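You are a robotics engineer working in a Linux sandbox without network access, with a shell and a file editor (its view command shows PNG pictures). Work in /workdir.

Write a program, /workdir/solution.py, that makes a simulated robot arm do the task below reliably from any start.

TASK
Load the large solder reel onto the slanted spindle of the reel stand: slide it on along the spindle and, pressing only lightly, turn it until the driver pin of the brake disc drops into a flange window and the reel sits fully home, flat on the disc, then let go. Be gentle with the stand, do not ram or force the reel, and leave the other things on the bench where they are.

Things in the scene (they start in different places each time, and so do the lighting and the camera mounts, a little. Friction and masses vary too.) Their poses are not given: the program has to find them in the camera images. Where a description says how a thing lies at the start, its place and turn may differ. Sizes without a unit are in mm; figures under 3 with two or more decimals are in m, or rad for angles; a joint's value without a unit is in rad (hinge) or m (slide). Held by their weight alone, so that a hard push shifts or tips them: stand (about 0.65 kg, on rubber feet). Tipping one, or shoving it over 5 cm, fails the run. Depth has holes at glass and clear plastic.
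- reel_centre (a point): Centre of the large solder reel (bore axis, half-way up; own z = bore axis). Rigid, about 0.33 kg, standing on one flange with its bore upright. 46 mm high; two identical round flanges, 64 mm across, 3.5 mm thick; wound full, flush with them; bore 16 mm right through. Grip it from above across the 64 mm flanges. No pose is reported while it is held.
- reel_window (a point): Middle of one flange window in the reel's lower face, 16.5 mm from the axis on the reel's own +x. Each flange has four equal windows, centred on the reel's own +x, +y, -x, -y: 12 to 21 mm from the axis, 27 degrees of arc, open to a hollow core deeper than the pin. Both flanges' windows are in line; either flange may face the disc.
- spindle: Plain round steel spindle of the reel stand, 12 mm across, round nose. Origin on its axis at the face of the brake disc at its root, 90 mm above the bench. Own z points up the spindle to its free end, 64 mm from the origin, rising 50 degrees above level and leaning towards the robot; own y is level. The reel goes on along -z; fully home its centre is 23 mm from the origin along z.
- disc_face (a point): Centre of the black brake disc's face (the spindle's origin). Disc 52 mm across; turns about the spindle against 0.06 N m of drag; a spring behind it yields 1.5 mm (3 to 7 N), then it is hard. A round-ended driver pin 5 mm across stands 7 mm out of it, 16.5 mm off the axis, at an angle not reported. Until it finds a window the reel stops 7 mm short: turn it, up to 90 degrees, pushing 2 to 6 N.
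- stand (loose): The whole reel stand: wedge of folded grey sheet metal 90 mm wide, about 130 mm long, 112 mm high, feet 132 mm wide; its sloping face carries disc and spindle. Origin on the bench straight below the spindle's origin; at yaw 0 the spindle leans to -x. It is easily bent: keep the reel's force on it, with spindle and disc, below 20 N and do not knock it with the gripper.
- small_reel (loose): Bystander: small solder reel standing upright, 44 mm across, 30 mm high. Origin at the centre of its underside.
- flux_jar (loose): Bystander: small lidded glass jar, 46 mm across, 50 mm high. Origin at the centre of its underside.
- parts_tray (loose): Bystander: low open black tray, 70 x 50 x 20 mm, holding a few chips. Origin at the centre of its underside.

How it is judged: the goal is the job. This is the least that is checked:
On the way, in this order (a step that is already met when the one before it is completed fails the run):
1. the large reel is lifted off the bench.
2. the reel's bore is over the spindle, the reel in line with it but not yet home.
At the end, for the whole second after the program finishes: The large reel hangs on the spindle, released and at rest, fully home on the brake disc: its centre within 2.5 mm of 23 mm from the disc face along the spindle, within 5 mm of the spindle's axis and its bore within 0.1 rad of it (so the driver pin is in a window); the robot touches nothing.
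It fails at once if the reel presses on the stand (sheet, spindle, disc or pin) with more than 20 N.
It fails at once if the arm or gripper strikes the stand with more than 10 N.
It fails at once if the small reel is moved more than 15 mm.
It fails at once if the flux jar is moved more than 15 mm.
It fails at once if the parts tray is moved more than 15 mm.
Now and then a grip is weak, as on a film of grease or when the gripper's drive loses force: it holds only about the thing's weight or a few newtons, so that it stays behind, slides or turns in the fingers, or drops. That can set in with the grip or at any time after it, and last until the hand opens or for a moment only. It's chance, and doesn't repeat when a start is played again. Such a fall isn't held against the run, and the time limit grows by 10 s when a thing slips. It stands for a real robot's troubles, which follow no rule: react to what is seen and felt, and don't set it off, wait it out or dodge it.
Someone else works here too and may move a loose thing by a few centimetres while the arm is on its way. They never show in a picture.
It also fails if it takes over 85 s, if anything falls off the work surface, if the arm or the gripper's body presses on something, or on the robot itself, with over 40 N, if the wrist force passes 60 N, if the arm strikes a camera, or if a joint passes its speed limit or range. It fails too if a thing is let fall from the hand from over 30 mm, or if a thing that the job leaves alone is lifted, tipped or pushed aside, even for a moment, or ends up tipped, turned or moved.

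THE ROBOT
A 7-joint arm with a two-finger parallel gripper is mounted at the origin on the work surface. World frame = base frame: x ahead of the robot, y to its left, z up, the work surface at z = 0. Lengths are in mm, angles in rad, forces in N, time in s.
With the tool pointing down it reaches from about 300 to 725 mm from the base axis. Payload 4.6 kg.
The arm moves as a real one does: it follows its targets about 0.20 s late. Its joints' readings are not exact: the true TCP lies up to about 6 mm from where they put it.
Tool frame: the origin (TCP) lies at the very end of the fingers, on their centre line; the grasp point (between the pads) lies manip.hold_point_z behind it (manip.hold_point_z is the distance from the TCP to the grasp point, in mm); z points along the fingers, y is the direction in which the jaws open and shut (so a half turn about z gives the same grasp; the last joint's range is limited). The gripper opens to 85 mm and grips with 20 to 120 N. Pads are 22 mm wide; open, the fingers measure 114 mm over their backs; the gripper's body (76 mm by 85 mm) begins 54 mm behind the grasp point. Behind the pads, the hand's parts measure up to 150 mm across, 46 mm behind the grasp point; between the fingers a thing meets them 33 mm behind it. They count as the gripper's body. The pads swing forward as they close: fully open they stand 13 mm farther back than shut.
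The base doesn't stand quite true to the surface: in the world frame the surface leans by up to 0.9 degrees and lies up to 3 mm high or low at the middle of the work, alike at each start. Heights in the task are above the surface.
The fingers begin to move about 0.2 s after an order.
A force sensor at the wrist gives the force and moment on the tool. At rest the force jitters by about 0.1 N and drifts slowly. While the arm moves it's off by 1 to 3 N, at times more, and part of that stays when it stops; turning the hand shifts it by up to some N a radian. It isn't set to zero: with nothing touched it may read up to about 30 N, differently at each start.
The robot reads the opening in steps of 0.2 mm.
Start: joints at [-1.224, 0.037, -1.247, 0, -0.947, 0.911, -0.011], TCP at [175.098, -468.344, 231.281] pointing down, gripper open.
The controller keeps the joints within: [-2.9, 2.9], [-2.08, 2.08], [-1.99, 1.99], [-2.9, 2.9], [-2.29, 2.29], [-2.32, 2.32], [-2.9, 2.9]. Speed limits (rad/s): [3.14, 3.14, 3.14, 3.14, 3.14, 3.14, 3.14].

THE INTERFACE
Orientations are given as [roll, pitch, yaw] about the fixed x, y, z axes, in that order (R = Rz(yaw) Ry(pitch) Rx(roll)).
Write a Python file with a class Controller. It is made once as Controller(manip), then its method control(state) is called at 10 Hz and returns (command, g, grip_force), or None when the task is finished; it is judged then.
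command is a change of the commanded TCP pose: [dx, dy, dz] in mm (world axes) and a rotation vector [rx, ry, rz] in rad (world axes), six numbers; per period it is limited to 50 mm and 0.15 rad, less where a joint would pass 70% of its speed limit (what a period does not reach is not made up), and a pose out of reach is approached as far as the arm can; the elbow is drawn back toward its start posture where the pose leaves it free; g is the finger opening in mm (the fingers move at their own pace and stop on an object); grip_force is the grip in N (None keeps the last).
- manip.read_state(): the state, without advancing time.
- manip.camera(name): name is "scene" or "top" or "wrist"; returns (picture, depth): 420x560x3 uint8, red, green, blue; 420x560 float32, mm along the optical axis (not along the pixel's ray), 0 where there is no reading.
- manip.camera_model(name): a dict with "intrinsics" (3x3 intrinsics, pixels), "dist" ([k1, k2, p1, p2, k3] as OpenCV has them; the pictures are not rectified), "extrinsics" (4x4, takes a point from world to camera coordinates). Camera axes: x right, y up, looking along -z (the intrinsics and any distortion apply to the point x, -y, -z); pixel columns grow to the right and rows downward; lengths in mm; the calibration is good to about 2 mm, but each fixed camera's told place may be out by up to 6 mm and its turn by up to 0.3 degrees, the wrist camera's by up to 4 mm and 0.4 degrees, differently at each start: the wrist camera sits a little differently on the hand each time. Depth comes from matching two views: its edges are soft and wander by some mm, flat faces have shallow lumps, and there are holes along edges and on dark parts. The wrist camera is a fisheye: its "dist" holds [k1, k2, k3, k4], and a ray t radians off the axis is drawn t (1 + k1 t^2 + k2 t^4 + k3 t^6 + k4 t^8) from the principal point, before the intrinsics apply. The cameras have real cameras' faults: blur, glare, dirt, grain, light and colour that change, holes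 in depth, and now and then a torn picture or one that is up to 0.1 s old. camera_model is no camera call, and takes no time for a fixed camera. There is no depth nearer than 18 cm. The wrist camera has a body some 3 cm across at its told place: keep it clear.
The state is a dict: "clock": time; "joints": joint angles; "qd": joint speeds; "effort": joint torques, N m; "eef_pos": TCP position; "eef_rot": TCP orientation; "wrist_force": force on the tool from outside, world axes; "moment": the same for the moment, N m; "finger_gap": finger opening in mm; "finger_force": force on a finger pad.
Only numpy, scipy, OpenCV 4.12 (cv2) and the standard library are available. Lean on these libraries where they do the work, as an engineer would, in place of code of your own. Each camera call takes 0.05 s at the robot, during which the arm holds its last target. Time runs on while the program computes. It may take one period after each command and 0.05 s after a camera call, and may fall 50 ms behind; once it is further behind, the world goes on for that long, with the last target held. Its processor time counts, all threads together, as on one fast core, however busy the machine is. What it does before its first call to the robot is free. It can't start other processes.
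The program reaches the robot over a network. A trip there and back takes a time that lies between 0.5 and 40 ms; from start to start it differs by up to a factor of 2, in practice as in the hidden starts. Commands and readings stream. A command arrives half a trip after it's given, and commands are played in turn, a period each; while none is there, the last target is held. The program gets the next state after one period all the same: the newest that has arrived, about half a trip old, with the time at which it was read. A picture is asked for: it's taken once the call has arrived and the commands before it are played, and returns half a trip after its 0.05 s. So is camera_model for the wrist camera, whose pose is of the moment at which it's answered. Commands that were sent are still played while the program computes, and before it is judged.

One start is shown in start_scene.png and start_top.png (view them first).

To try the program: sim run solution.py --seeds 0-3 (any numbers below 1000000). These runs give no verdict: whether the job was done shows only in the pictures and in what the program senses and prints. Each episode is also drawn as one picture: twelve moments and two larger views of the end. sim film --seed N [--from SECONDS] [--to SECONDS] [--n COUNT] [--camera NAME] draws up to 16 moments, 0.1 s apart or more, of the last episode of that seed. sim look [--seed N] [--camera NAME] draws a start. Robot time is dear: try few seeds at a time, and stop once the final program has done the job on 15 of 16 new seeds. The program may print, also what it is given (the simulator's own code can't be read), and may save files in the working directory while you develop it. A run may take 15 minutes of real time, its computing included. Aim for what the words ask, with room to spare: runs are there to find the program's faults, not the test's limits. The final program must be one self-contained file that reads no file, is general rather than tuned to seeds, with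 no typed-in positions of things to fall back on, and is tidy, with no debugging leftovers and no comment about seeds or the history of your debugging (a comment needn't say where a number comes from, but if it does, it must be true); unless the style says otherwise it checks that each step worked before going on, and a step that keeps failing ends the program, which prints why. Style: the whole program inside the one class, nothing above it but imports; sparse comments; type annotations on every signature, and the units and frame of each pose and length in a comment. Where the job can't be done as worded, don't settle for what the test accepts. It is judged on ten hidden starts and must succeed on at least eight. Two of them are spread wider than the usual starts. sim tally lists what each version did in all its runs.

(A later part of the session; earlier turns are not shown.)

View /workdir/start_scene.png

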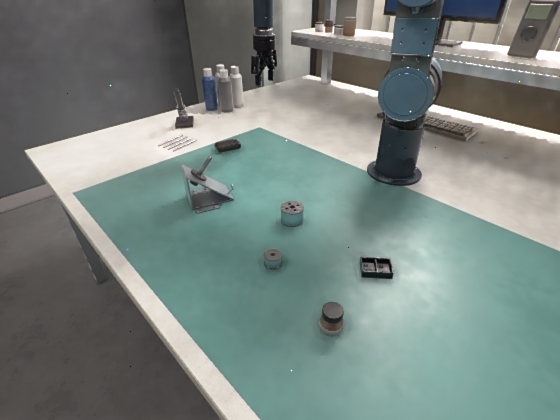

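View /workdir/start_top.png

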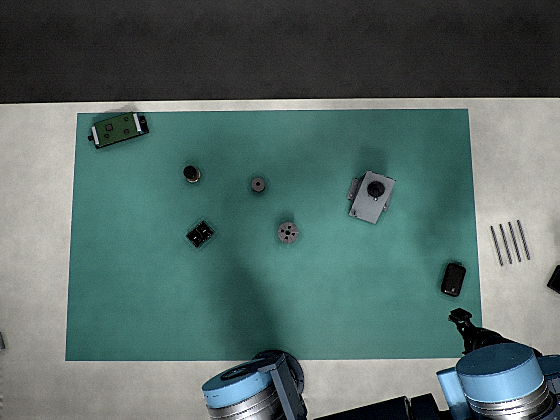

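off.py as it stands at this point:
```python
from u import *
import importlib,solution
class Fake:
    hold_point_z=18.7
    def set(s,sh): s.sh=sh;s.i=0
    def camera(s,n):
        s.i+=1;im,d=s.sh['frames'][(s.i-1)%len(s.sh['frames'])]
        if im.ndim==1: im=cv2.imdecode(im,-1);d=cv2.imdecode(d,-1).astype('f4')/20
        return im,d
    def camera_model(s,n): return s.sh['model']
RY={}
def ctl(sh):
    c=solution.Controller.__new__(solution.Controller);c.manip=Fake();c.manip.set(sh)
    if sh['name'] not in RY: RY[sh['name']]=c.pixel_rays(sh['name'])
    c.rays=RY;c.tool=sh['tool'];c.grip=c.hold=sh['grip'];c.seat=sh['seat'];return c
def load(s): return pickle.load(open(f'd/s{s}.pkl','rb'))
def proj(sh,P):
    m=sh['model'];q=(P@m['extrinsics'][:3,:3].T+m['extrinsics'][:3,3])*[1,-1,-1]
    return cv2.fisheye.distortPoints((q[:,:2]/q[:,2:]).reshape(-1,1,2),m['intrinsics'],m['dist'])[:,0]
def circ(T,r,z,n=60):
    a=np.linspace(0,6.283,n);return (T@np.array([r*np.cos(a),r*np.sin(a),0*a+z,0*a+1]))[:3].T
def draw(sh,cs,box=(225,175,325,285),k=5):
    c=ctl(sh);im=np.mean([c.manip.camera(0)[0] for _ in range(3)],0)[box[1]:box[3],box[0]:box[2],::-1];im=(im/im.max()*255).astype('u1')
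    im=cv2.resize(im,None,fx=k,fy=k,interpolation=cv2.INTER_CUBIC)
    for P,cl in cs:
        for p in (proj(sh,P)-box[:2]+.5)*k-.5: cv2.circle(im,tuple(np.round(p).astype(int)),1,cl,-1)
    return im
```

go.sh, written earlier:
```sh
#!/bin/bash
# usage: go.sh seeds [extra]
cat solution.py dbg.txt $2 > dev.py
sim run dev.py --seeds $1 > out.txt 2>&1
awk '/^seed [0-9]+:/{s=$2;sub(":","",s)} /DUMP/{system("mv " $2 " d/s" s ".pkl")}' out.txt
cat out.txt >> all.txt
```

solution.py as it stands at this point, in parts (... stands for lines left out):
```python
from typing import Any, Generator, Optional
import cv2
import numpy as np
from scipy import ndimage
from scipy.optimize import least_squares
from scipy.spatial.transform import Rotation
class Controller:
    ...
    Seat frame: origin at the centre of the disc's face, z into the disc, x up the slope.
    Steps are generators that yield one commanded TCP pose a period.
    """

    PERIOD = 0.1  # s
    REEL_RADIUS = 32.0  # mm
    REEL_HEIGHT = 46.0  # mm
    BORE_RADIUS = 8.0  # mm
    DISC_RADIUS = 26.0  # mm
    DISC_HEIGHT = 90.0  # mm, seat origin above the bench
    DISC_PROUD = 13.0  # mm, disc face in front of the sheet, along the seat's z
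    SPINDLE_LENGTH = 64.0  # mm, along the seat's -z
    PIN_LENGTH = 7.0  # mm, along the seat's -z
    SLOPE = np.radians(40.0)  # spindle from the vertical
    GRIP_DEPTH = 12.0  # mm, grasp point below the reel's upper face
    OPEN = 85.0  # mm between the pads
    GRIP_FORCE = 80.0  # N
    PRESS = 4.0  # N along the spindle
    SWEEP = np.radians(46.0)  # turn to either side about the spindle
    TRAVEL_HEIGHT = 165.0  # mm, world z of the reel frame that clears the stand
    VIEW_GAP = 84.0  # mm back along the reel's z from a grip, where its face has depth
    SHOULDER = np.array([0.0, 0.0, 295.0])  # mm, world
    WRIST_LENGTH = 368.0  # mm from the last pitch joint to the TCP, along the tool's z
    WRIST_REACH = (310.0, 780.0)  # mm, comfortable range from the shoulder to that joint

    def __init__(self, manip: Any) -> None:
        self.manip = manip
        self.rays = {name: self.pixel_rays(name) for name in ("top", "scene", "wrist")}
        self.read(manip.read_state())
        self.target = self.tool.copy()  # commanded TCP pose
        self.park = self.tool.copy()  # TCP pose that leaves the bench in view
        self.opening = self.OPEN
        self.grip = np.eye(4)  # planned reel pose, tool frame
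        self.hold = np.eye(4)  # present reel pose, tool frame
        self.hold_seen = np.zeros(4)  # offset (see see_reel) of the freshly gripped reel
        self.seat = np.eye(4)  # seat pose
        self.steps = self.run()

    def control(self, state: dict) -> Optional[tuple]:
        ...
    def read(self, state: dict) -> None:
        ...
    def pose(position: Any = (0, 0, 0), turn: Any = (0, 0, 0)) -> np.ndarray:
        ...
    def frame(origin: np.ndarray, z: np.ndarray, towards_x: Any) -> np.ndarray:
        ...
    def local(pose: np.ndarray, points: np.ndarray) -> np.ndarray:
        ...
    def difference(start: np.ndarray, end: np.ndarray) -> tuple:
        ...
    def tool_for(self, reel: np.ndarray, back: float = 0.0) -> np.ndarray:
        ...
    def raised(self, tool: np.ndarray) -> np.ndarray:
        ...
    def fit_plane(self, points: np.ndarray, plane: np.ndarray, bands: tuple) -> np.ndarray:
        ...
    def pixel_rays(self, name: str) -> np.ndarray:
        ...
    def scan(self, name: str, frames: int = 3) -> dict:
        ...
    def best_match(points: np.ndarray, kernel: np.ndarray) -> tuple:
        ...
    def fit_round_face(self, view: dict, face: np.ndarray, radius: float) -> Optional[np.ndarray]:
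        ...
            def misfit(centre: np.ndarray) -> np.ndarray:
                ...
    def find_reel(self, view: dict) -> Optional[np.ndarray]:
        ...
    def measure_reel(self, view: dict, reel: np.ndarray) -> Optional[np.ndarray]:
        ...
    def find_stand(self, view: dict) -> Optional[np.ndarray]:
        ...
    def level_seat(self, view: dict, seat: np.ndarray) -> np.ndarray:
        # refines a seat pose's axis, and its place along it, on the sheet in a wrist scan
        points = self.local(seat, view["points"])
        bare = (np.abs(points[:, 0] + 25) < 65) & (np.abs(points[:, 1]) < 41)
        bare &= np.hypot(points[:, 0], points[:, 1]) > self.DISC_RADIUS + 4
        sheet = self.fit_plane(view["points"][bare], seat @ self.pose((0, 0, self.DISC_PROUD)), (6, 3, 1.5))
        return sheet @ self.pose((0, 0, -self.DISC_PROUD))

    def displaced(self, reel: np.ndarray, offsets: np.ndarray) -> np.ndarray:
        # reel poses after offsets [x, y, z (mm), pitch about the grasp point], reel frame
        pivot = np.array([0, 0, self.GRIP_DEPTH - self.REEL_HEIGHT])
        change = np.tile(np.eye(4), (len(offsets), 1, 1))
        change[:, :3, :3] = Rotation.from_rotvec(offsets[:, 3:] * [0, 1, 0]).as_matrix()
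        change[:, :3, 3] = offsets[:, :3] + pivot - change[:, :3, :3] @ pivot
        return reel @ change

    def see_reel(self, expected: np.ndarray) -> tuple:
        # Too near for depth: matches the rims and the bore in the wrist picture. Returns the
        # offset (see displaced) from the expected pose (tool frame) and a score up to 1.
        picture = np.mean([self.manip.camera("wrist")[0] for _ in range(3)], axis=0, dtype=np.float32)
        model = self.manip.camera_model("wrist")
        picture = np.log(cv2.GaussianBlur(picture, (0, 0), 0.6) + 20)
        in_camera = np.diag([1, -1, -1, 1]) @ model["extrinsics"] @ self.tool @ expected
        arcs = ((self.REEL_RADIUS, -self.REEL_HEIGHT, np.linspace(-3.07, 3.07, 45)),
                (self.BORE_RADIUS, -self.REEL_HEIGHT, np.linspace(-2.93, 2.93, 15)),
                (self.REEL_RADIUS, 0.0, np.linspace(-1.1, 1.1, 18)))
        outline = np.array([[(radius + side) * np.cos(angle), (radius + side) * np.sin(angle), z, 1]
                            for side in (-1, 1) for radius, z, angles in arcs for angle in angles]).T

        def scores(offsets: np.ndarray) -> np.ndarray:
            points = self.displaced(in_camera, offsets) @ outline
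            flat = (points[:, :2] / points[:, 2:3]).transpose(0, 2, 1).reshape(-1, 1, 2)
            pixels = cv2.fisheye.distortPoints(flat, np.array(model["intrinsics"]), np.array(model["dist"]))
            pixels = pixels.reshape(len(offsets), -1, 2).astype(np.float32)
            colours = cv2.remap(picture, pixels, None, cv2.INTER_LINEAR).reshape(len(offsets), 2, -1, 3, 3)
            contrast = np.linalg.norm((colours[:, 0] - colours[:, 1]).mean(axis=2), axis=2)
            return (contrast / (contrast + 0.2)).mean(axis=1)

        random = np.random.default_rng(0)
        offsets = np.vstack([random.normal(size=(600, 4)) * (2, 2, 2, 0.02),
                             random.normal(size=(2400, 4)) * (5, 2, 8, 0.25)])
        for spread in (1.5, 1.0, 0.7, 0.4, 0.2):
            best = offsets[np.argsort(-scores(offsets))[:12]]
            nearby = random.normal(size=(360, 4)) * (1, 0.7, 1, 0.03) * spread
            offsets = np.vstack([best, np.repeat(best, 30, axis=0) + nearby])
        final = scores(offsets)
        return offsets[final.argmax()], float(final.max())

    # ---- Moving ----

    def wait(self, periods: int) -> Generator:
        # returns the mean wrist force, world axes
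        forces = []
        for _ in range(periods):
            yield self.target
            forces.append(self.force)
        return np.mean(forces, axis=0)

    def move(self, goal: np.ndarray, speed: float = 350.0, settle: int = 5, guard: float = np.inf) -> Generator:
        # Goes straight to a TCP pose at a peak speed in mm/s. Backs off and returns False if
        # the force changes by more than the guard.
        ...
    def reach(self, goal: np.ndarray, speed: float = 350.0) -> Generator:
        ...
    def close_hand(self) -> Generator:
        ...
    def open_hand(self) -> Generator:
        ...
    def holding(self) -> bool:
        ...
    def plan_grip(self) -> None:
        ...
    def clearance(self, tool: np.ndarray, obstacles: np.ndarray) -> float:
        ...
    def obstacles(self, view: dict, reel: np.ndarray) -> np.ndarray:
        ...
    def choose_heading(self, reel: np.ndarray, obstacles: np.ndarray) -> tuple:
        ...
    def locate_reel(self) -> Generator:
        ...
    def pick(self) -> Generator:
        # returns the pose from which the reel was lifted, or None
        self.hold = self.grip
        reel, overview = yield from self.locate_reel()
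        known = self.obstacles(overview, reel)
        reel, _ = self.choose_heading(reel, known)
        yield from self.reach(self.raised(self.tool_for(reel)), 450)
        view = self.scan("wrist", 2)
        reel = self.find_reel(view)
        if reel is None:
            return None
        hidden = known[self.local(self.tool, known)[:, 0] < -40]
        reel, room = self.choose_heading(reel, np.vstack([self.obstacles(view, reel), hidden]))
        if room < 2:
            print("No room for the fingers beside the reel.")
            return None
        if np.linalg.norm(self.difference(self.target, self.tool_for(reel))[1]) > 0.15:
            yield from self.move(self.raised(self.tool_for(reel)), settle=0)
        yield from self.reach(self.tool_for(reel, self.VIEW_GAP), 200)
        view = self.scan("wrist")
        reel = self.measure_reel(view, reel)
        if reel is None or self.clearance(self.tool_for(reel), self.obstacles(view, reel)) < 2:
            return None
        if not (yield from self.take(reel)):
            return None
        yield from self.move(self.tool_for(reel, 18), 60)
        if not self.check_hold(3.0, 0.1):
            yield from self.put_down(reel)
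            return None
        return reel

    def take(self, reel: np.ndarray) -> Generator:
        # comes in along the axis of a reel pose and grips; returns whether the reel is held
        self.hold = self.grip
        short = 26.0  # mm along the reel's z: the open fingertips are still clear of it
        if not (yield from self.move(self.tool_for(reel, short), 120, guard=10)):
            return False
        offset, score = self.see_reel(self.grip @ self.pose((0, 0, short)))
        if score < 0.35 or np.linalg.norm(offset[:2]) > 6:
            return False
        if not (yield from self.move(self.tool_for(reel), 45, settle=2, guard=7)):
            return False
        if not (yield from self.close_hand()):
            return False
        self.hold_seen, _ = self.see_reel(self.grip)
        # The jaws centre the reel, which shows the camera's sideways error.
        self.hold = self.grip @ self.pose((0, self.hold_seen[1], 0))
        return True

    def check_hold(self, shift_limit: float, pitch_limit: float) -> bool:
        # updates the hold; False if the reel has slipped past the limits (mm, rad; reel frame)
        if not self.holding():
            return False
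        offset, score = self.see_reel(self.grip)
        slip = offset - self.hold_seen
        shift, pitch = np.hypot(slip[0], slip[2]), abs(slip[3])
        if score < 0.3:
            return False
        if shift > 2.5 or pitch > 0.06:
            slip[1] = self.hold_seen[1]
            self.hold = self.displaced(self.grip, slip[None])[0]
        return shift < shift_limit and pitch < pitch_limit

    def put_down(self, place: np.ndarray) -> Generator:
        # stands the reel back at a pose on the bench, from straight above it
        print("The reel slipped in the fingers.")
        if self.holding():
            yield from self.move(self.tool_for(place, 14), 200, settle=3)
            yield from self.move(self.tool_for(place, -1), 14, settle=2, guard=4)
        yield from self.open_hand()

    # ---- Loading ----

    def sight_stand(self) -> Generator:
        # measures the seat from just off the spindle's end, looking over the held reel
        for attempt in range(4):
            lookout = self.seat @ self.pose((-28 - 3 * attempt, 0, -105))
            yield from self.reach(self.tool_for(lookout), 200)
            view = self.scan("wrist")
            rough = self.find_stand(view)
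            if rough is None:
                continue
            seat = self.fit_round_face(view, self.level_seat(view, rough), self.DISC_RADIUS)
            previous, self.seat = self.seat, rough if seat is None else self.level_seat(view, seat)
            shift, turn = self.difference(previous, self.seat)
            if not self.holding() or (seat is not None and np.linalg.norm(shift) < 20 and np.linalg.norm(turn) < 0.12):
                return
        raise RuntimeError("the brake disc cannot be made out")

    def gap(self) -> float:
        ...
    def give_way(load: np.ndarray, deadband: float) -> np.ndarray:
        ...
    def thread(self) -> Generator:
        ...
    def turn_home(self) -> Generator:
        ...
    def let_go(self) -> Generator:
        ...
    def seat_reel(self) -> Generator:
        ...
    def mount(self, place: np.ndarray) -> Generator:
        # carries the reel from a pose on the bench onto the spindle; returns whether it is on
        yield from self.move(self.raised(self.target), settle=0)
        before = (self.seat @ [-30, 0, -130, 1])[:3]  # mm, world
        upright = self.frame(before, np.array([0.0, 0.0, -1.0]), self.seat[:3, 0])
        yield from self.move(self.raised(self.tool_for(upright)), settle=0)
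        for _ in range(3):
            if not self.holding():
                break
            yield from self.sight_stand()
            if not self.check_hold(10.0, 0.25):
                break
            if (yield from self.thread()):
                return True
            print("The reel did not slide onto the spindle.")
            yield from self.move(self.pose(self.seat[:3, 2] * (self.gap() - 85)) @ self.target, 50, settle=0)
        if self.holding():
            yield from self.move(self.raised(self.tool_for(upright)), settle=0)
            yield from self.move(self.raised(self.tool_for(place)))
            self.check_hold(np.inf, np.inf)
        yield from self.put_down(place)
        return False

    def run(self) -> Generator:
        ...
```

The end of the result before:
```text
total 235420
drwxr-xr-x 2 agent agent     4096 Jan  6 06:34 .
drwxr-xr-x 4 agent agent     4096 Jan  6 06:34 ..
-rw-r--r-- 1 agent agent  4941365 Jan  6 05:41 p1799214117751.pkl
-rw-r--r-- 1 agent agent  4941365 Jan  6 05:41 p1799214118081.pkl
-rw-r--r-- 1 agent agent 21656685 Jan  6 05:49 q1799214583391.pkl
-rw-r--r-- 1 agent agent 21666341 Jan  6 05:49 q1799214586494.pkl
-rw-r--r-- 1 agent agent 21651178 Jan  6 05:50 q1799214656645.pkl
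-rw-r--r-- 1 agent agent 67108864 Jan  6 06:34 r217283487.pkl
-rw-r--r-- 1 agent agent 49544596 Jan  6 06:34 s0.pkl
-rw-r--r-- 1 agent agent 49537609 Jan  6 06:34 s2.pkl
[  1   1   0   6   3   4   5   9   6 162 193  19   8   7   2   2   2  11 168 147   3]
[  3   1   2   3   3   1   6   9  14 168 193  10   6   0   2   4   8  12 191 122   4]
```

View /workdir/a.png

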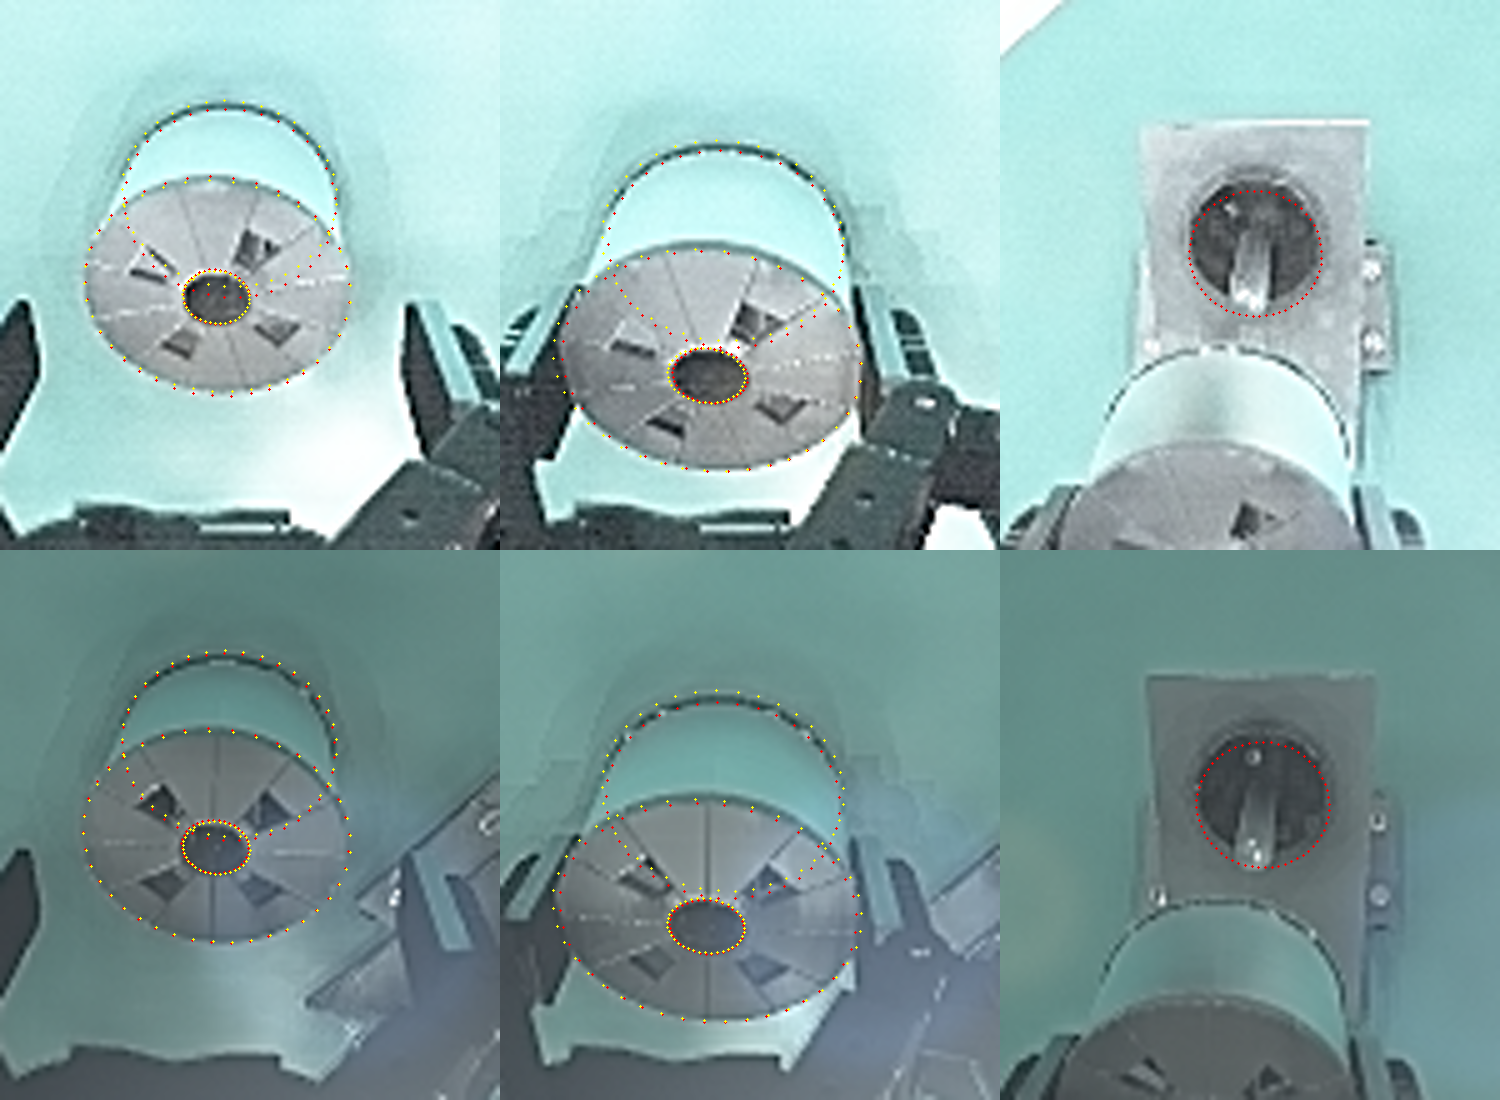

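```bash
cd /workdir; python3 - <<'E'
s=open('solution.py').read()
s=s.replace("DISC_PROUD = 13.0","DISC_PROUD = 9.0")
a=s.index("        arcs = (");b=s.index("        outline =")
s=s[:a]+'''        near, top = np.linspace(-0.95, 0.95, 12), -self.REEL_HEIGHT
        arcs = [(self.REEL_RADIUS, z, near) for z in (top, top + self.FLANGE, -self.FLANGE, 0.0)]
        arcs += [(self.REEL_RADIUS, top, np.pi + np.linspace(-1.15, 1.15, 24)),
                 (self.BORE_RADIUS, top, np.linspace(0, 2 * np.pi, 15, endpoint=False))]
'''+s[b:]
s=s.replace("    BORE_RADIUS","    FLANGE = 3.5  # mm thick\n    BORE_RADIUS",1)
open('solution.py','w').write(s)
s=open('dbg.txt').read()
s=s.replace("pickle.dump((s.log,s.shots,s.ev),open(n,'wb'))","pickle.dump((s.log,pack(s.shots),s.ev),open(n,'wb'))")
s=s.replace("def short(r):",'''def pack(S):
    out=[];tot=0
    for sh in S:
        D=np.array([f[1] for f in sh['frames']]);d=D.sum(0)/np.maximum((D>0).sum(0),1);d[D.max(0)>1.02*d]=0
        im=np.mean([f[0] for f in sh['frames']],0).round().astype('u1')
        if sh['name']=='wrist': im[:90]=0;im[330:]=0;im[:,:160]=0;im[:,400:]=0
        if sh['tag'][-1:]==['see_reel']: d[:90]=0;d[330:]=0;d[:,:160]=0;d[:,400:]=0
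        out.append(dict(sh,frames=[(cv2.imencode('.png',im)[1].ravel(),cv2.imencode('.png',np.clip(d*20,0,65000).astype('u2'))[1].ravel())]))
    return out
def short(r):''')
open('dbg.txt','w').write(s)
E
cat > t.py <<'E'
from off import *
import time
for s in(0,2):
    for sh in load(s)[1]:
        if sh['tag'][-1:]==['see_reel']: print(s,*ctl(sh).see_reel(*sh['args']))
        if 'sight_stand' in sh['tag']:
            c=ctl(sh);v=c.scan('wrist');st=c.level_seat(v,c.find_stand(v));f=c.fit_round_face(v,st,26);print(st[:3,3],f[:3,3])
for f in sorted(glob.glob('d/q*')):
    L,S=pickle.load(open(f,'rb'));print()
    for k in('open','shut','held','s0','s1','s2','s3','s4','reel'):
        im,d,m,st=S[k];P=solution.Controller.pose
        sh=dict(name='wrist',frames=[(im,d)],model=m,tool=P(st['eef_pos'],R.from_euler('xyz',st['eef_rot']).as_rotvec()),grip=P((0,0,17)),seat=None)
        t=time.process_time();print(k,*ctl(sh).see_reel(sh['grip']),round(time.process_time()-t,2))
E
python3 t.py
```

```text
0 [-1.746 -0.074  1.488 -0.054] 0.650090754032135
0 [-1.358  0.553  1.355  0.003] 0.6986446976661682
0 [-2.949  0.358  2.818 -0.022] 0.7222681641578674
[ 612.804 -240.63    91.577] [ 612.883 -240.061   91.259]
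[ 612.611 -240.644   91.418] [ 612.869 -239.757   91.001]
[ 612.776 -240.638   91.514] [ 612.986 -239.84    91.125]
[ 612.69  -240.716   91.53 ] [ 613.093 -239.896   91.236]
2 [-3.053 -1.112  3.254 -0.052] 0.5493628978729248
2 [-4.197 -0.252  3.59  -0.027] 0.5749638676643372
2 [-4.386 -0.555  3.978 -0.028] 0.5560729503631592
[ 450.459 -152.502   91.112] [ 450.644 -151.608   90.666]
[ 450.362 -152.565   91.212] [ 450.549 -151.498   90.662]
[ 450.465 -152.451   91.202] [ 450.696 -151.471   90.732]
[ 450.501 -152.506   91.285] [ 450.748 -151.339   90.709]

open [-1.261  0.954  2.589 -0.058] 0.6727306246757507 0.16
shut [-0.791  0.57   3.066 -0.061] 0.6800783276557922 0.06
held [-0.603  0.694  2.865 -0.057] 0.6461215615272522 0.06
s0 [-1.306  0.902  3.424 -0.03 ] 0.6694560050964355 0.06
s1 [-1.749  0.741  3.91  -0.036] 0.6664815545082092 0.05
s2 [-1.46   0.671  3.589 -0.035] 0.6738312840461731 0.05
s3 [0.706 0.689 0.988 0.013] 0.609609067440033 0.05
s4 [-1.226  0.699  3.4   -0.038] 0.736381471157074 0.05
reel [-2.887 -1.522 -6.623 -0.415] 0.3322680592536926 0.05

open [-1.886 -0.843  2.451 -0.035] 0.6658313870429993 0.05
shut [ 0.195 -3.025  1.025 -0.019] 0.6858400702476501 0.05
held [ 0.232 -3.057  0.973 -0.02 ] 0.7031909227371216 0.05
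s0 [-0.724 -3.838  1.833 -0.013] 0.6263209581375122 0.05
s1 [ 0.069 -3.281  0.486  0.001] 0.6392509937286377 0.05
s2 [-0.396 -2.861  1.174 -0.005] 0.6095312237739563 0.05
s3 [ 0.008 -3.531  0.998 -0.045] 0.6328314542770386 0.05
s4 [-0.015 -4.198  0.566 -0.038] 0.631567656993866 0.05
reel [  0.112   4.589 -12.409  -0.333] 0.44288569688796997 0.05

open [-3.533 -0.646  5.583 -0.019] 0.6412947177886963 0.05
shut [-2.825  0.666  5.339 -0.046] 0.639369547367096 0.05
held [-0.923  1.491  3.147  0.017] 0.6593697667121887 0.05
s0 [-0.296  0.949  1.927  0.02 ] 0.5811432003974915 0.05
s1 [-0.814  0.538  2.651  0.017] 0.607647180557251 0.05
s2 [-0.764  0.768  2.629  0.008] 0.5962842702865601 0.05
s3 [0.154 0.844 1.815 0.002] 0.6593896746635437 0.05
s4 [ 0.723  1.732  1.192 -0.003] 0.5488342046737671 0.05
reel [ 1.124 -0.236 -8.412 -0.358] 0.4723079204559326 0.05
```

```bash
cd /workdir; cat > t2.py <<'E'
from off import *
P=solution.Controller.pose
def tex(im):
    g=np.log(im.astype('f4').mean(2)+20);b=cv2.GaussianBlur(g,(0,0),.8)-cv2.GaussianBlur(g,(0,0),2.)
    return b/np.sqrt(cv2.GaussianBlur(b*b,(0,0),3)+1e-4)
x,y=np.mgrid[-30:31:2.,-30:31:2.].reshape(2,-1);k=(np.hypot(x,y)<29)&(abs(y)<26)
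top=np.array([x[k],y[k],0*x[k]-46,0*x[k]+1])
a,z=np.meshgrid(np.linspace(-.9,.9,15),[-46,-44,-42,-5,-3,-1]);a=a.ravel();wall=np.array([32*np.cos(a),32*np.sin(a),z.ravel(),0*a+1])
a=np.pi+np.linspace(-1,1,30);far=np.array([31*np.cos(a),31*np.sin(a),0*a-46,0*a+1])
def samp(sh,offs,pts):
    c=ctl(sh);T=c.displaced(sh['tool']@sh['grip'],offs)@pts;px=proj(sh,T[:,:3].transpose(0,2,1).reshape(-1,3)).reshape(len(offs),-1,2).astype('f4')
    v=cv2.remap(tex(sh['frames'][0][0]),px,None,1);return v/np.linalg.norm(v,axis=1,keepdims=True)
def search(f):
    r=np.random.default_rng(0);o=np.vstack([r.normal(size=(200,4))*(2,.2,2,.02),r.normal(size=(800,4))*(5,.2,8,.25)])
    for s in(2,1.5,1,.7,.4,.2):
        b=o[np.argsort(-f(o))[:8]];o=np.vstack([b,np.repeat(b,20,0)+r.normal(size=(160,4))*(1,.3,1,.03)*s])
    v=f(o);return o[v.argmax()],v.max().round(2)
for f in sorted(glob.glob('d/q*')):
    L,S=pickle.load(open(f,'rb'));print();ref=None
    for k in('shut','held','s0','s1','s2','s3','s4','reel'):
        im,d,m,st=S[k]
        sh=dict(name='wrist',frames=[(im,d)],model=m,tool=P(st['eef_pos'],R.from_euler('xyz',st['eef_rot']).as_rotvec()),grip=P((0,0,17)),seat=None)
        ref=ref or sh;out=[]
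        for pts in(top,np.hstack([top,wall,far])):
            r0=samp(ref,np.zeros((1,4)),pts)[0];out+=search(lambda o:samp(sh,o,pts)@r0)
        print(k,*out)
E
python3 t2.py
```

```text

shut [-0.013 -0.015  0.082  0.003] 1.0 [-0.043 -0.042  0.055 -0.002] 1.0
held [ 0.086  0.063 -0.043  0.012] 0.95 [ 0.105  0.057 -0.217  0.007] 0.94
s0 [ 0.714  0.272 -0.451  0.016] 0.72 [ 0.159  0.405 -0.179  0.011] 0.63
s1 [ 0.674  0.375 -0.289  0.017] 0.73 [-0.159  0.422  0.177  0.011] 0.7
s2 [ 1.296  0.442 -0.893  0.024] 0.75 [-0.19   0.366  0.261  0.015] 0.73
s3 [0.367 0.391 0.073 0.018] 0.76 [ 1.36   0.556 -1.334  0.05 ] 0.66
s4 [-0.162 -0.042  0.264 -0.013] 0.81 [-0.118  0.207  0.172  0.02 ] 0.7
reel [ -1.058   1.226 -18.047   0.427] 0.2 [ -2.243   0.122 -17.448  -0.204] 0.17

shut [ 0.     0.012 -0.118 -0.005] 1.0 [ 0.04   0.02  -0.076 -0.001] 1.0
held [ 0.401  0.029 -0.301  0.012] 0.94 [ 0.121  0.039 -0.098 -0.   ] 0.93
s0 [-1.264 -0.181  1.624 -0.026] 0.8 [-1.966 -0.244  2.548 -0.036] 0.79
s1 [-0.339 -0.02   0.45  -0.016] 0.8 [-1.032 -0.163  1.245 -0.021] 0.79
s2 [-0.18   0.096  0.402 -0.005] 0.76 [-1.551 -0.211  1.792 -0.033] 0.73
s3 [0.075 0.066 1.096 0.023] 0.79 [-1.03   0.203  1.705 -0.041] 0.75
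s4 [ 0.232  0.089 -0.125  0.02 ] 0.83 [-0.4   -0.057  0.565  0.017] 0.77
reel [-12.93   -1.237  19.704  -0.319] 0.17 [-5.093  1.215 11.287  0.669] 0.21

shut [ 0.201  0.038 -0.233  0.002] 1.0 [0.    0.003 0.024 0.001] 1.0
held [ 1.132  0.18  -1.223  0.02 ] 0.84 [-0.595  0.146  0.822 -0.009] 0.85
s0 [ 0.321  0.295  0.119 -0.017] 0.52 [-0.972 -0.042  1.601 -0.043] 0.44
s1 [-1.723 -0.214  2.5   -0.045] 0.5 [ 0.033  0.268  0.403 -0.034] 0.55
s2 [-0.079  0.226  0.526 -0.028] 0.54 [-0.331  0.231  0.856 -0.038] 0.57
s3 [-0.572  0.121  0.797 -0.02 ] 0.82 [-0.617  0.174  0.831 -0.007] 0.77
s4 [ 2.74   0.077 -0.794  0.075] 0.61 [ 0.813 -0.649  2.658  0.126] 0.46
reel [-1.154 -0.223  3.322 -0.069] 0.15 [-9.198  0.552  9.508 -0.322] 0.23
```

```bash
cd /workdir; python3 - <<'E'
s=open('solution.py').read()
a=s.index("    def displaced(");b=s.index("    # ---- Moving")
s=s[:a]+'''    def displaced(self, reel: np.ndarray, offsets: np.ndarray) -> np.ndarray:
        # reel poses after offsets [x, y, z (mm), pitch, spin about the grasp point], reel frame
        pivot = np.array([0, 0, self.GRIP_DEPTH - self.REEL_HEIGHT])
        change = np.tile(np.eye(4), (len(offsets), 1, 1))
        change[:, :3, :3] = Rotation.from_euler("YZ", offsets[:, 3:]).as_matrix()
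        change[:, :3, 3] = offsets[:, :3] + pivot - change[:, :3, :3] @ pivot
        return reel @ change

    def photograph(self) -> tuple:
        # the wrist picture's fine detail, freed of shading, and the camera's model
        picture = np.mean([self.manip.camera("wrist")[0] for _ in range(3)], axis=(0, 3), dtype=np.float32)
        model = self.manip.camera_model("wrist")
        grey = np.log(picture + 20)
        detail = cv2.GaussianBlur(grey, (0, 0), 0.8) - cv2.GaussianBlur(grey, (0, 0), 2.2)
        return detail / np.sqrt(cv2.GaussianBlur(detail ** 2, (0, 0), 3) + 1e-4), model

    def face_patterns(self, photo: tuple, reels: np.ndarray) -> np.ndarray:
        # the detail on the upper face, as a unit vector, for each of several reel poses
        detail, model = photo
        x, y = np.mgrid[-30:31:2.0, -24:25:2.0].reshape(2, -1)  # mm, reel frame
        face = np.array([x, y, 0 * x - self.REEL_HEIGHT, 0 * x + 1])[:, np.hypot(x, y) < self.REEL_RADIUS - 3]
        points = np.diag([1, -1, -1, 1]) @ model["extrinsics"] @ reels @ face
        flat = (points[:, :2] / points[:, 2:3]).transpose(0, 2, 1).reshape(-1, 1, 2)
        pixels = cv2.fisheye.distortPoints(flat, np.array(model["intrinsics"]), np.array(model["dist"]))
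        patterns = cv2.remap(detail, pixels.reshape(len(reels), -1, 2).astype(np.float32), None, cv2.INTER_LINEAR)
        return patterns / (np.linalg.norm(patterns, axis=1, keepdims=True) + 1e-6)

    def memorise_reel(self, photo: tuple, reel: np.ndarray) -> None:
        self.pattern = self.face_patterns(photo, reel[None])[0]

    def see_reel(self, photo: tuple, expected: np.ndarray) -> tuple:
        # Where it is too near for depth, finds the memorised face. Returns its offset (see
        # displaced) from the expected reel pose, and the correlation there.
        def scores(offsets: np.ndarray) -> np.ndarray:
            match = self.face_patterns(photo, self.displaced(expected, offsets)) @ self.pattern
            return match - 0.06 * np.tanh(np.linalg.norm(offsets * (1, 0, 1, 30, 0), axis=1) / 8)

        random = np.random.default_rng(0)
        offsets = np.vstack([random.normal(size=(250, 5)) * (1.5, 2.5, 1.5, 0.02, 0.03),
                             random.normal(size=(900, 5)) * (5, 0.5, 8, 0.25, 0.08)])
        for spread in (2.0, 1.5, 1.0, 0.7, 0.4, 0.2):
            best = offsets[np.argsort(-scores(offsets))[:8]]
            nearby = random.normal(size=(128, 5)) * (1, 0.5, 1, 0.03, 0.03) * spread
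            offsets = np.vstack([best, np.repeat(best, 16, axis=0) + nearby])
        final = scores(offsets)
        return offsets[final.argmax()], float(final.max())

'''+s[b:]
a=s.index("        self.hold = self.grip\n        short =");b=s.index("    def put_down(")
s=s[:a]+'''        self.hold = self.grip
        self.memorise_reel(self.photograph(), reel)
        short = 26.0  # mm along the reel's z: the open fingertips are still clear of it
        if not (yield from self.move(self.tool_for(reel, short), 120, settle=4, guard=10)):
            return False
        offset, score = self.see_reel(self.photograph(), reel)
        if score < self.MATCH or np.linalg.norm(offset[:2]) > 5:
            return False
        if not (yield from self.move(self.tool_for(reel), 45, settle=4, guard=7)):
            return False
        self.memorise_reel(self.photograph(), reel)
        if not (yield from self.close_hand()):
            return False
        # The jaws centre the reel, so it shifts by the camera's sideways error.
        photo = self.photograph()
        offset, score = self.see_reel(photo, reel)
        gripped = self.displaced(reel, offset[None])[0]
        self.hold = np.linalg.inv(self.tool) @ self.frame(gripped[:3, 3], gripped[:3, 2], reel[:3, 0])
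        self.memorise_reel(photo, self.tool @ self.hold)
        return score > self.MATCH

    def check_hold(self, shift_limit: float, pitch_limit: float) -> bool:
        # updates the hold; False if the reel has slipped past the limits (mm, rad; reel frame)
        if not self.holding():
            return False
        slip, score = self.see_reel(self.photograph(), self.tool @ self.hold)
        shift, pitch = np.linalg.norm(slip[:3]), abs(slip[3])
        if score < self.MATCH:
            return False
        if shift > 2.0 or pitch > 0.06:
            self.hold = self.displaced(self.hold, slip[None])[0]
        return shift < shift_limit and pitch < pitch_limit

'''+s[b:]
s=s.replace("    FLANGE = 3.5  # mm thick\n    BORE_RADIUS = 8.0  # mm\n","")
s=s.replace("    SHOULDER =","    MATCH = 0.3  # least correlation at which the reel's face counts as seen\n    SHOULDER =")
s=s.replace("        self.hold_seen = np.zeros(4)  # offset (see see_reel) of the freshly gripped reel\n","        self.pattern = np.zeros(0)  # look of the reel's upper face\n        self.tare = np.zeros(3)  # wrist force with the stand untouched, world axes\n")
open('solution.py','w').write(s)
s=open('dbg.txt').read()
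s=s.replace("s.args=a if n=='see_reel' else None;","")
open('dbg.txt','w').write(s)
E
./go.sh 0-2; cat out.txt
cat > pl.py <<'E'
from off import *
import sys
ims=[]
for s in sys.argv[1:]:
    L=[l for l in load(s)[0] if set(l['tag'])&{'thread','turn_home','let_go'} and l['tare'].any()]
    im=np.full((330,800,3),255,'u1')
    if L:
        t=np.array([l['st']['clock'] for l in L]);F=np.array([(l['st']['wrist_force']-l['tare'])@l['seat'][:3,:3] for l in L])
        T=np.array([np.linalg.inv(l['seat'])@l['tool']@l['hold'] for l in L]);X=(t-t[0])*min(40,800/(t[-1]-t[0]))
        for v in range(-8,14,2):cv2.line(im,(0,200-v*15),(800,200-v*15),(225,225,225) if v else (0,0,0));cv2.putText(im,str(v),(0,200-v*15),0,.4,0)
        for y,c in((F[:,0],(0,0,255)),(F[:,1],(0,160,0)),(-F[:,2],(255,0,0)),(-T[:,2,3],(0,0,0)),(-T[:,2,3]/6,(150,150,150)),(T[:,0,3],(200,150,255)),(T[:,1,3],(120,240,120)),(np.arctan2(T[:,1,0],T[:,0,0])*8,(0,170,255))):
            cv2.polylines(im,[np.c_[X,200-15*y].astype('i4')],False,c,1,cv2.LINE_AA)
        cv2.putText(im,f'{s} t={t[0]:.1f}..{t[-1]:.1f}',(600,320),0,.6,0)
    ims.append(im)
if len(ims)%2:ims.append(ims[0]*0)
cv2.imwrite('a.png',np.vstack([np.hstack(ims[i:i+2]) for i in range(0,len(ims),2)]))
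E
python3 pl.py 0 1 2
```

View /workdir/a.png

```text
seed 0: ran (34.38 s, 0.53 s of it while the program computed)
  peaks (forces smoothed over 0.04 s; joint_speed as a share of its limit): {'wrist_N': 11.11, 'joint_speed': 0.31}
  printed:
    #0.1 find_stand P[ 621.1 -241.7   97.9] z[ 0.429 -0.479 -0.766]
    #0.1 find_reel P[688.6  55.    4.8] z[ 0.003 -0.011 -1.   ]
    #0.1 choose_heading P[688.6  55.    4.8] z[ 0.003 -0.011 -1.   ] 144.54
    #3.7 find_reel P[676.2  55.1  -1. ] z[-0.007 -0.009 -1.   ]
    #3.7 choose_heading P[676.2  55.1  -1. ] z[-0.007 -0.009 -1.   ] 109.12
    #5.3 measure_reel P[677.6  56.   -1.3] z[-0.007 -0.009 -1.   ]
    #7.2 see_reel [-0.14  0.36  0.14  0.02 -0.01] 0.83
    #10.6 see_reel [-0.1   0.36  0.34 -0.    0.  ] 0.92
    #10.6 take True
    #12.1 see_reel [-0.15 -0.25  0.06 -0.01  0.  ] 0.97
    #12.1 check_hold True
    #12.1 pick P[677.6  56.   -1.3] z[-0.007 -0.009 -1.   ]
    #16.5 find_stand P[ 612.9 -240.6   91.5] z[ 0.429 -0.479 -0.766]
    #16.5 level_seat P[ 612.9 -240.5   91.5] z[ 0.432 -0.486 -0.76 ]
    #16.5 level_seat P[ 613.  -240.1   91.3] z[ 0.432 -0.485 -0.76 ]
    #16.5 sight_stand None
    #16.5 see_reel [-0.02  0.43  0.33  0.    0.  ] 0.69
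    #16.5 check_hold True
    #24.1 thread True
    #24.1 mount True
    #29.7 turn_home None
    #32.7 level_seat P[ 613.  -240.    91.4] z[ 0.433 -0.483 -0.761]
    #32.7 measure_reel P[ 612.2 -239.    90.4] z[ 0.433 -0.483 -0.761]
    #32.7 let_go P[ 612.2 -239.    90.4] z[ 0.433 -0.483 -0.761]
    The reel is home: 0.1 mm from the disc.
    DUMP d/r217696084.pkl
seed 1: ran (35.03 s, 0.48 s of it while the program computed)
  peaks (forces smoothed over 0.04 s; joint_speed as a share of its limit): {'wrist_N': 17.81, 'joint_speed': 0.58}
  printed:
    #0.1 find_stand P[ 455.4 -107.6   91.5] z[ 0.629 -0.134 -0.766]
    #0.1 find_reel P[391.6 343.1  -1.9] z[ 0.002 -0.007 -1.   ]
    #0.1 choose_heading P[391.6 343.1  -1.9] z[ 0.002 -0.007 -1.   ] inf
    #4.1 find_reel P[388.3 333.6  -5.3] z[-0.004 -0.018 -1.   ]
    #4.1 choose_heading P[388.3 333.6  -5.3] z[-0.004 -0.018 -1.   ] inf
    #5.7 measure_reel P[389.8 334.8  -5.7] z[-0.004 -0.018 -1.   ]
    #7.8 see_reel [-0.21 -0.09  0.02 -0.   -0.01] 0.89
    #11.2 see_reel [-0.06 -2.65 -0.24 -0.   -0.  ] 0.91
    #11.2 take True
    #12.8 see_reel [ 0.13  0.12 -0.19 -0.01  0.  ] 0.98
    #12.8 check_hold True
    #12.8 pick P[389.8 334.8  -5.7] z[-0.004 -0.018 -1.   ]
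    #17.7 find_stand P[ 455.3 -113.2   88.3] z[ 0.629 -0.134 -0.766]
    #17.7 level_seat P[ 455.3 -113.2   88.3] z[ 0.628 -0.125 -0.768]
    #17.7 level_seat P[ 455.7 -112.1   88.5] z[ 0.628 -0.125 -0.768]
    #17.7 sight_stand None
    #17.7 see_reel [-0.03 -0.36  0.11 -0.    0.01] 0.7
    #17.7 check_hold True
    #25.5 thread True
    #25.5 mount True
    #30.4 turn_home None
    #33.2 level_seat P[ 455.4 -112.1   88.8] z[ 0.628 -0.125 -0.768]
    #33.2 measure_reel P[ 454.1 -112.3   87.5] z[ 0.628 -0.125 -0.768]
    #33.2 let_go P[ 454.1 -112.3   87.5] z[ 0.628 -0.125 -0.768]
    The reel is home: -0.1 mm from the disc.
    DUMP d/r217696093.pkl
seed 2: ran (34.35 s, 0.63 s of it while the program computed)
  peaks (forces smoothed over 0.04 s; joint_speed as a share of its limit): {'wrist_N': 24.75, 'joint_speed': 0.39}; upsets: ['reel was moved 19 mm at 2.4 s']
  printed:
    #0.1 find_stand P[ 462.6 -151.6   97. ] z[ 0.457 -0.452 -0.766]
    #0.1 find_reel P[526.8 -35.    6.1] z[ 0.007 -0.012 -1.   ]
    #0.1 choose_heading P[526.8 -35.    6.1] z[ 0.007 -0.012 -1.   ] 22.53
    #3.0 find_reel P[532.3 -47.3   0.6] z[-0.004 -0.017 -1.   ]
    #3.0 choose_heading P[532.3 -47.3   0.6] z[-0.004 -0.017 -1.   ] 24.42
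    #4.7 measure_reel P[532.2 -45.8  -0.6] z[-0.004 -0.017 -1.   ]
    #6.6 see_reel [ 0.47 -0.26  0.09  0.02  0.  ] 0.89
    #10.0 see_reel [-0.13  0.48  0.09 -0.    0.01] 0.94
    #10.0 take True
    #11.5 see_reel [-0.37  0.01  0.31  0.    0.  ] 0.96
    #11.5 check_hold True
    #11.5 pick P[532.2 -45.8  -0.6] z[-0.004 -0.017 -1.   ]
    #15.7 find_stand P[ 450.5 -152.6   91.1] z[ 0.443 -0.466 -0.766]
    #15.7 level_seat P[ 450.4 -152.6   91.1] z[ 0.452 -0.469 -0.758]
    #15.7 level_seat P[ 450.6 -151.7   90.6] z[ 0.452 -0.47  -0.758]
    #15.7 sight_stand None
    #15.7 see_reel [0.04 0.18 0.51 0.03 0.02] 0.64
    #15.7 check_hold True
    #23.2 thread True
    #23.2 mount True
    #29.6 turn_home None
    #32.6 level_seat P[ 450.5 -151.6   90.6] z[ 0.451 -0.47  -0.759]
    #32.6 measure_reel P[ 449.5 -150.6   89.1] z[ 0.451 -0.47  -0.759]
    #32.6 let_go P[ 449.5 -150.6   89.1] z[ 0.451 -0.47  -0.759]
    The reel is home: -0.2 mm from the disc.
    DUMP d/r217696230.pkl
seed 0 drawn, picture: /workdir/pics/film_11_0.png
seed 1 drawn, picture: /workdir/pics/film_11_1.png
seed 2 drawn, picture: /workdir/pics/film_11_2.png
3 run
```

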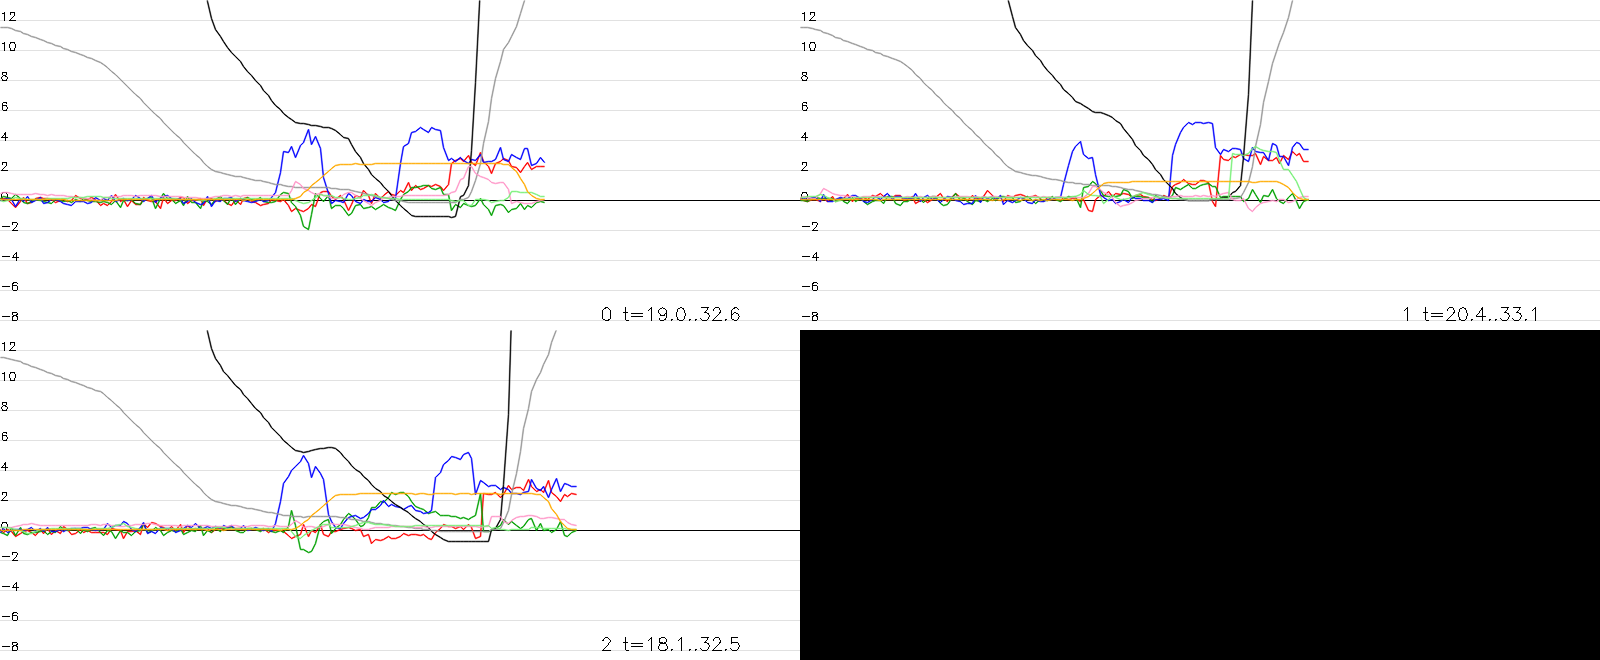

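View /workdir/pics/film_11_2.png

```bash
cd /workdir; cat > tr.py <<'E'
from off import *
import sys
L=load(sys.argv[1])[0];a,b=map(float,sys.argv[2:4]);L=[l for l in L if a<=l['st']['clock']<=b][::int(sys.argv[4]) if len(sys.argv)>4 else 1]
np.set_printoptions(precision=1)
for l in L:
    st=l['st'];print(f"{st['clock']:.1f}",l['tag'][-1:],st['wrist_force']-L[0]['st']['wrist_force'],st['eef_pos'],f"{st['finger_gap']:.1f} {st['finger_force']:.0f}")
E
python3 tr.py 2 8 11
```

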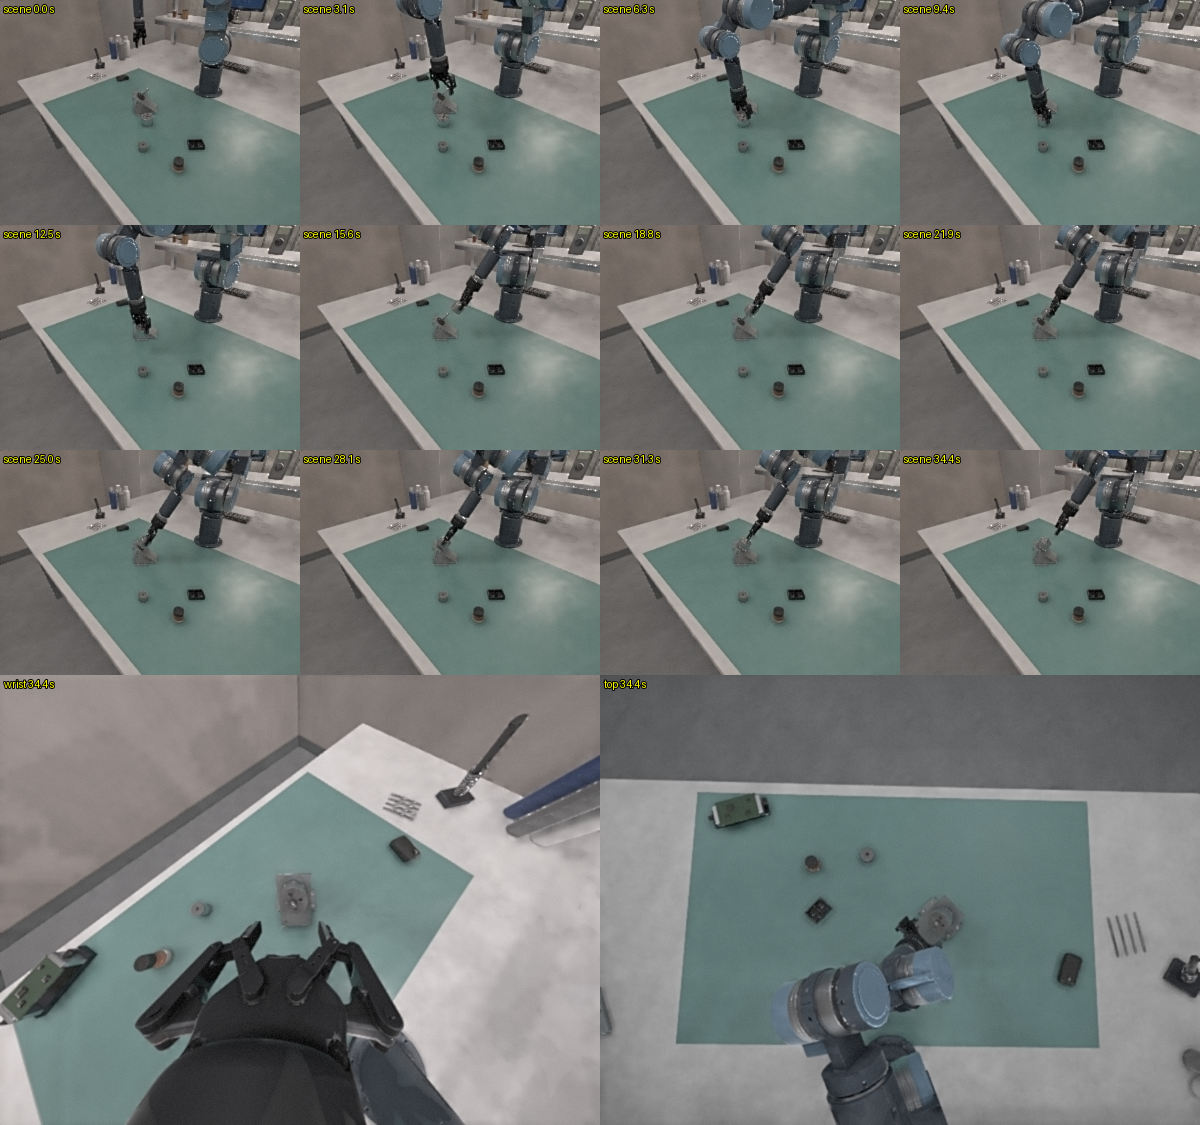

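```text
8.1 ['take'] [0. 0. 0.] [529.5 -45.1  18.1] 84.9 0
8.2 ['take'] [ 0.1  0.  -0.3] [529.5 -45.2  16.5] 84.9 0
8.3 ['take'] [ 0.1  0.  -0.6] [529.5 -45.3  15.7] 84.9 0
8.4 ['take'] [-0.1  0.  -0.5] [529.5 -45.4  15.4] 84.9 0
8.5 ['take'] [ 0.2  0.1 -0.5] [529.6 -45.4  15.2] 84.9 0
8.8 ['take'] [ 0.3 -0.1 -0.4] [529.6 -45.4  15.1] 84.9 0
8.9 ['take'] [-0.  -0.2 -0.4] [529.6 -45.4  15.1] 84.9 0
9.0 ['take'] [ 0.1 -0.1 -0.3] [529.6 -45.4  15.1] 76.1 0
9.1 ['take'] [ 0.1  0.  -0.1] [529.6 -45.4  15.1] 69.1 0
9.2 ['take'] [ 0.1  0.  -0.5] [529.7 -45.4  15.1] 67.0 0
9.3 ['take'] [-0.  -0.1 -0.4] [529.7 -45.4  15. ] 65.5 0
9.4 ['take'] [-0.1 -0.7  0.1] [529.7 -45.4  15. ] 64.1 0
9.5 ['take'] [-0.5 -0.6 16.9] [529.8 -45.5  15.3] 63.1 33
9.6 ['take'] [-1.5  0.  22.5] [529.8 -45.5  15.5] 62.3 73
9.7 ['take'] [-2.7  0.2 24.3] [529.9 -45.5  15.6] 62.1 81
9.8 ['take'] [-3.   0.4 23.8] [529.9 -45.5  15.6] 62.1 81
9.9 ['take'] [-2.9 -0.  24.1] [529.9 -45.5  15.6] 62.1 81
10.0 ['pick'] [-2.2  0.  22.5] [529.8 -45.5  15.6] 62.1 81
10.4 ['pick'] [-2.   0.2 21.9] [529.8 -45.5  15.6] 62.1 82
10.5 ['pick'] [-0.2 -0.1 13.9] [529.9 -45.5  15.7] 62.1 83
10.6 ['pick'] [ 0.2 -0.1 -4.4] [529.6 -45.4  15.8] 61.9 88
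10.7 ['pick'] [ 0.2  0.5 -4.6] [528.9 -45.4  17.8] 61.9 88
10.8 ['pick'] [ 0.3 -0.5 -4.1] [529.3 -45.4  21.6] 61.9 88
10.9 ['pick'] [ 0.  -0.2 -3.7] [529.7 -45.5  25.6] 61.9 88
```

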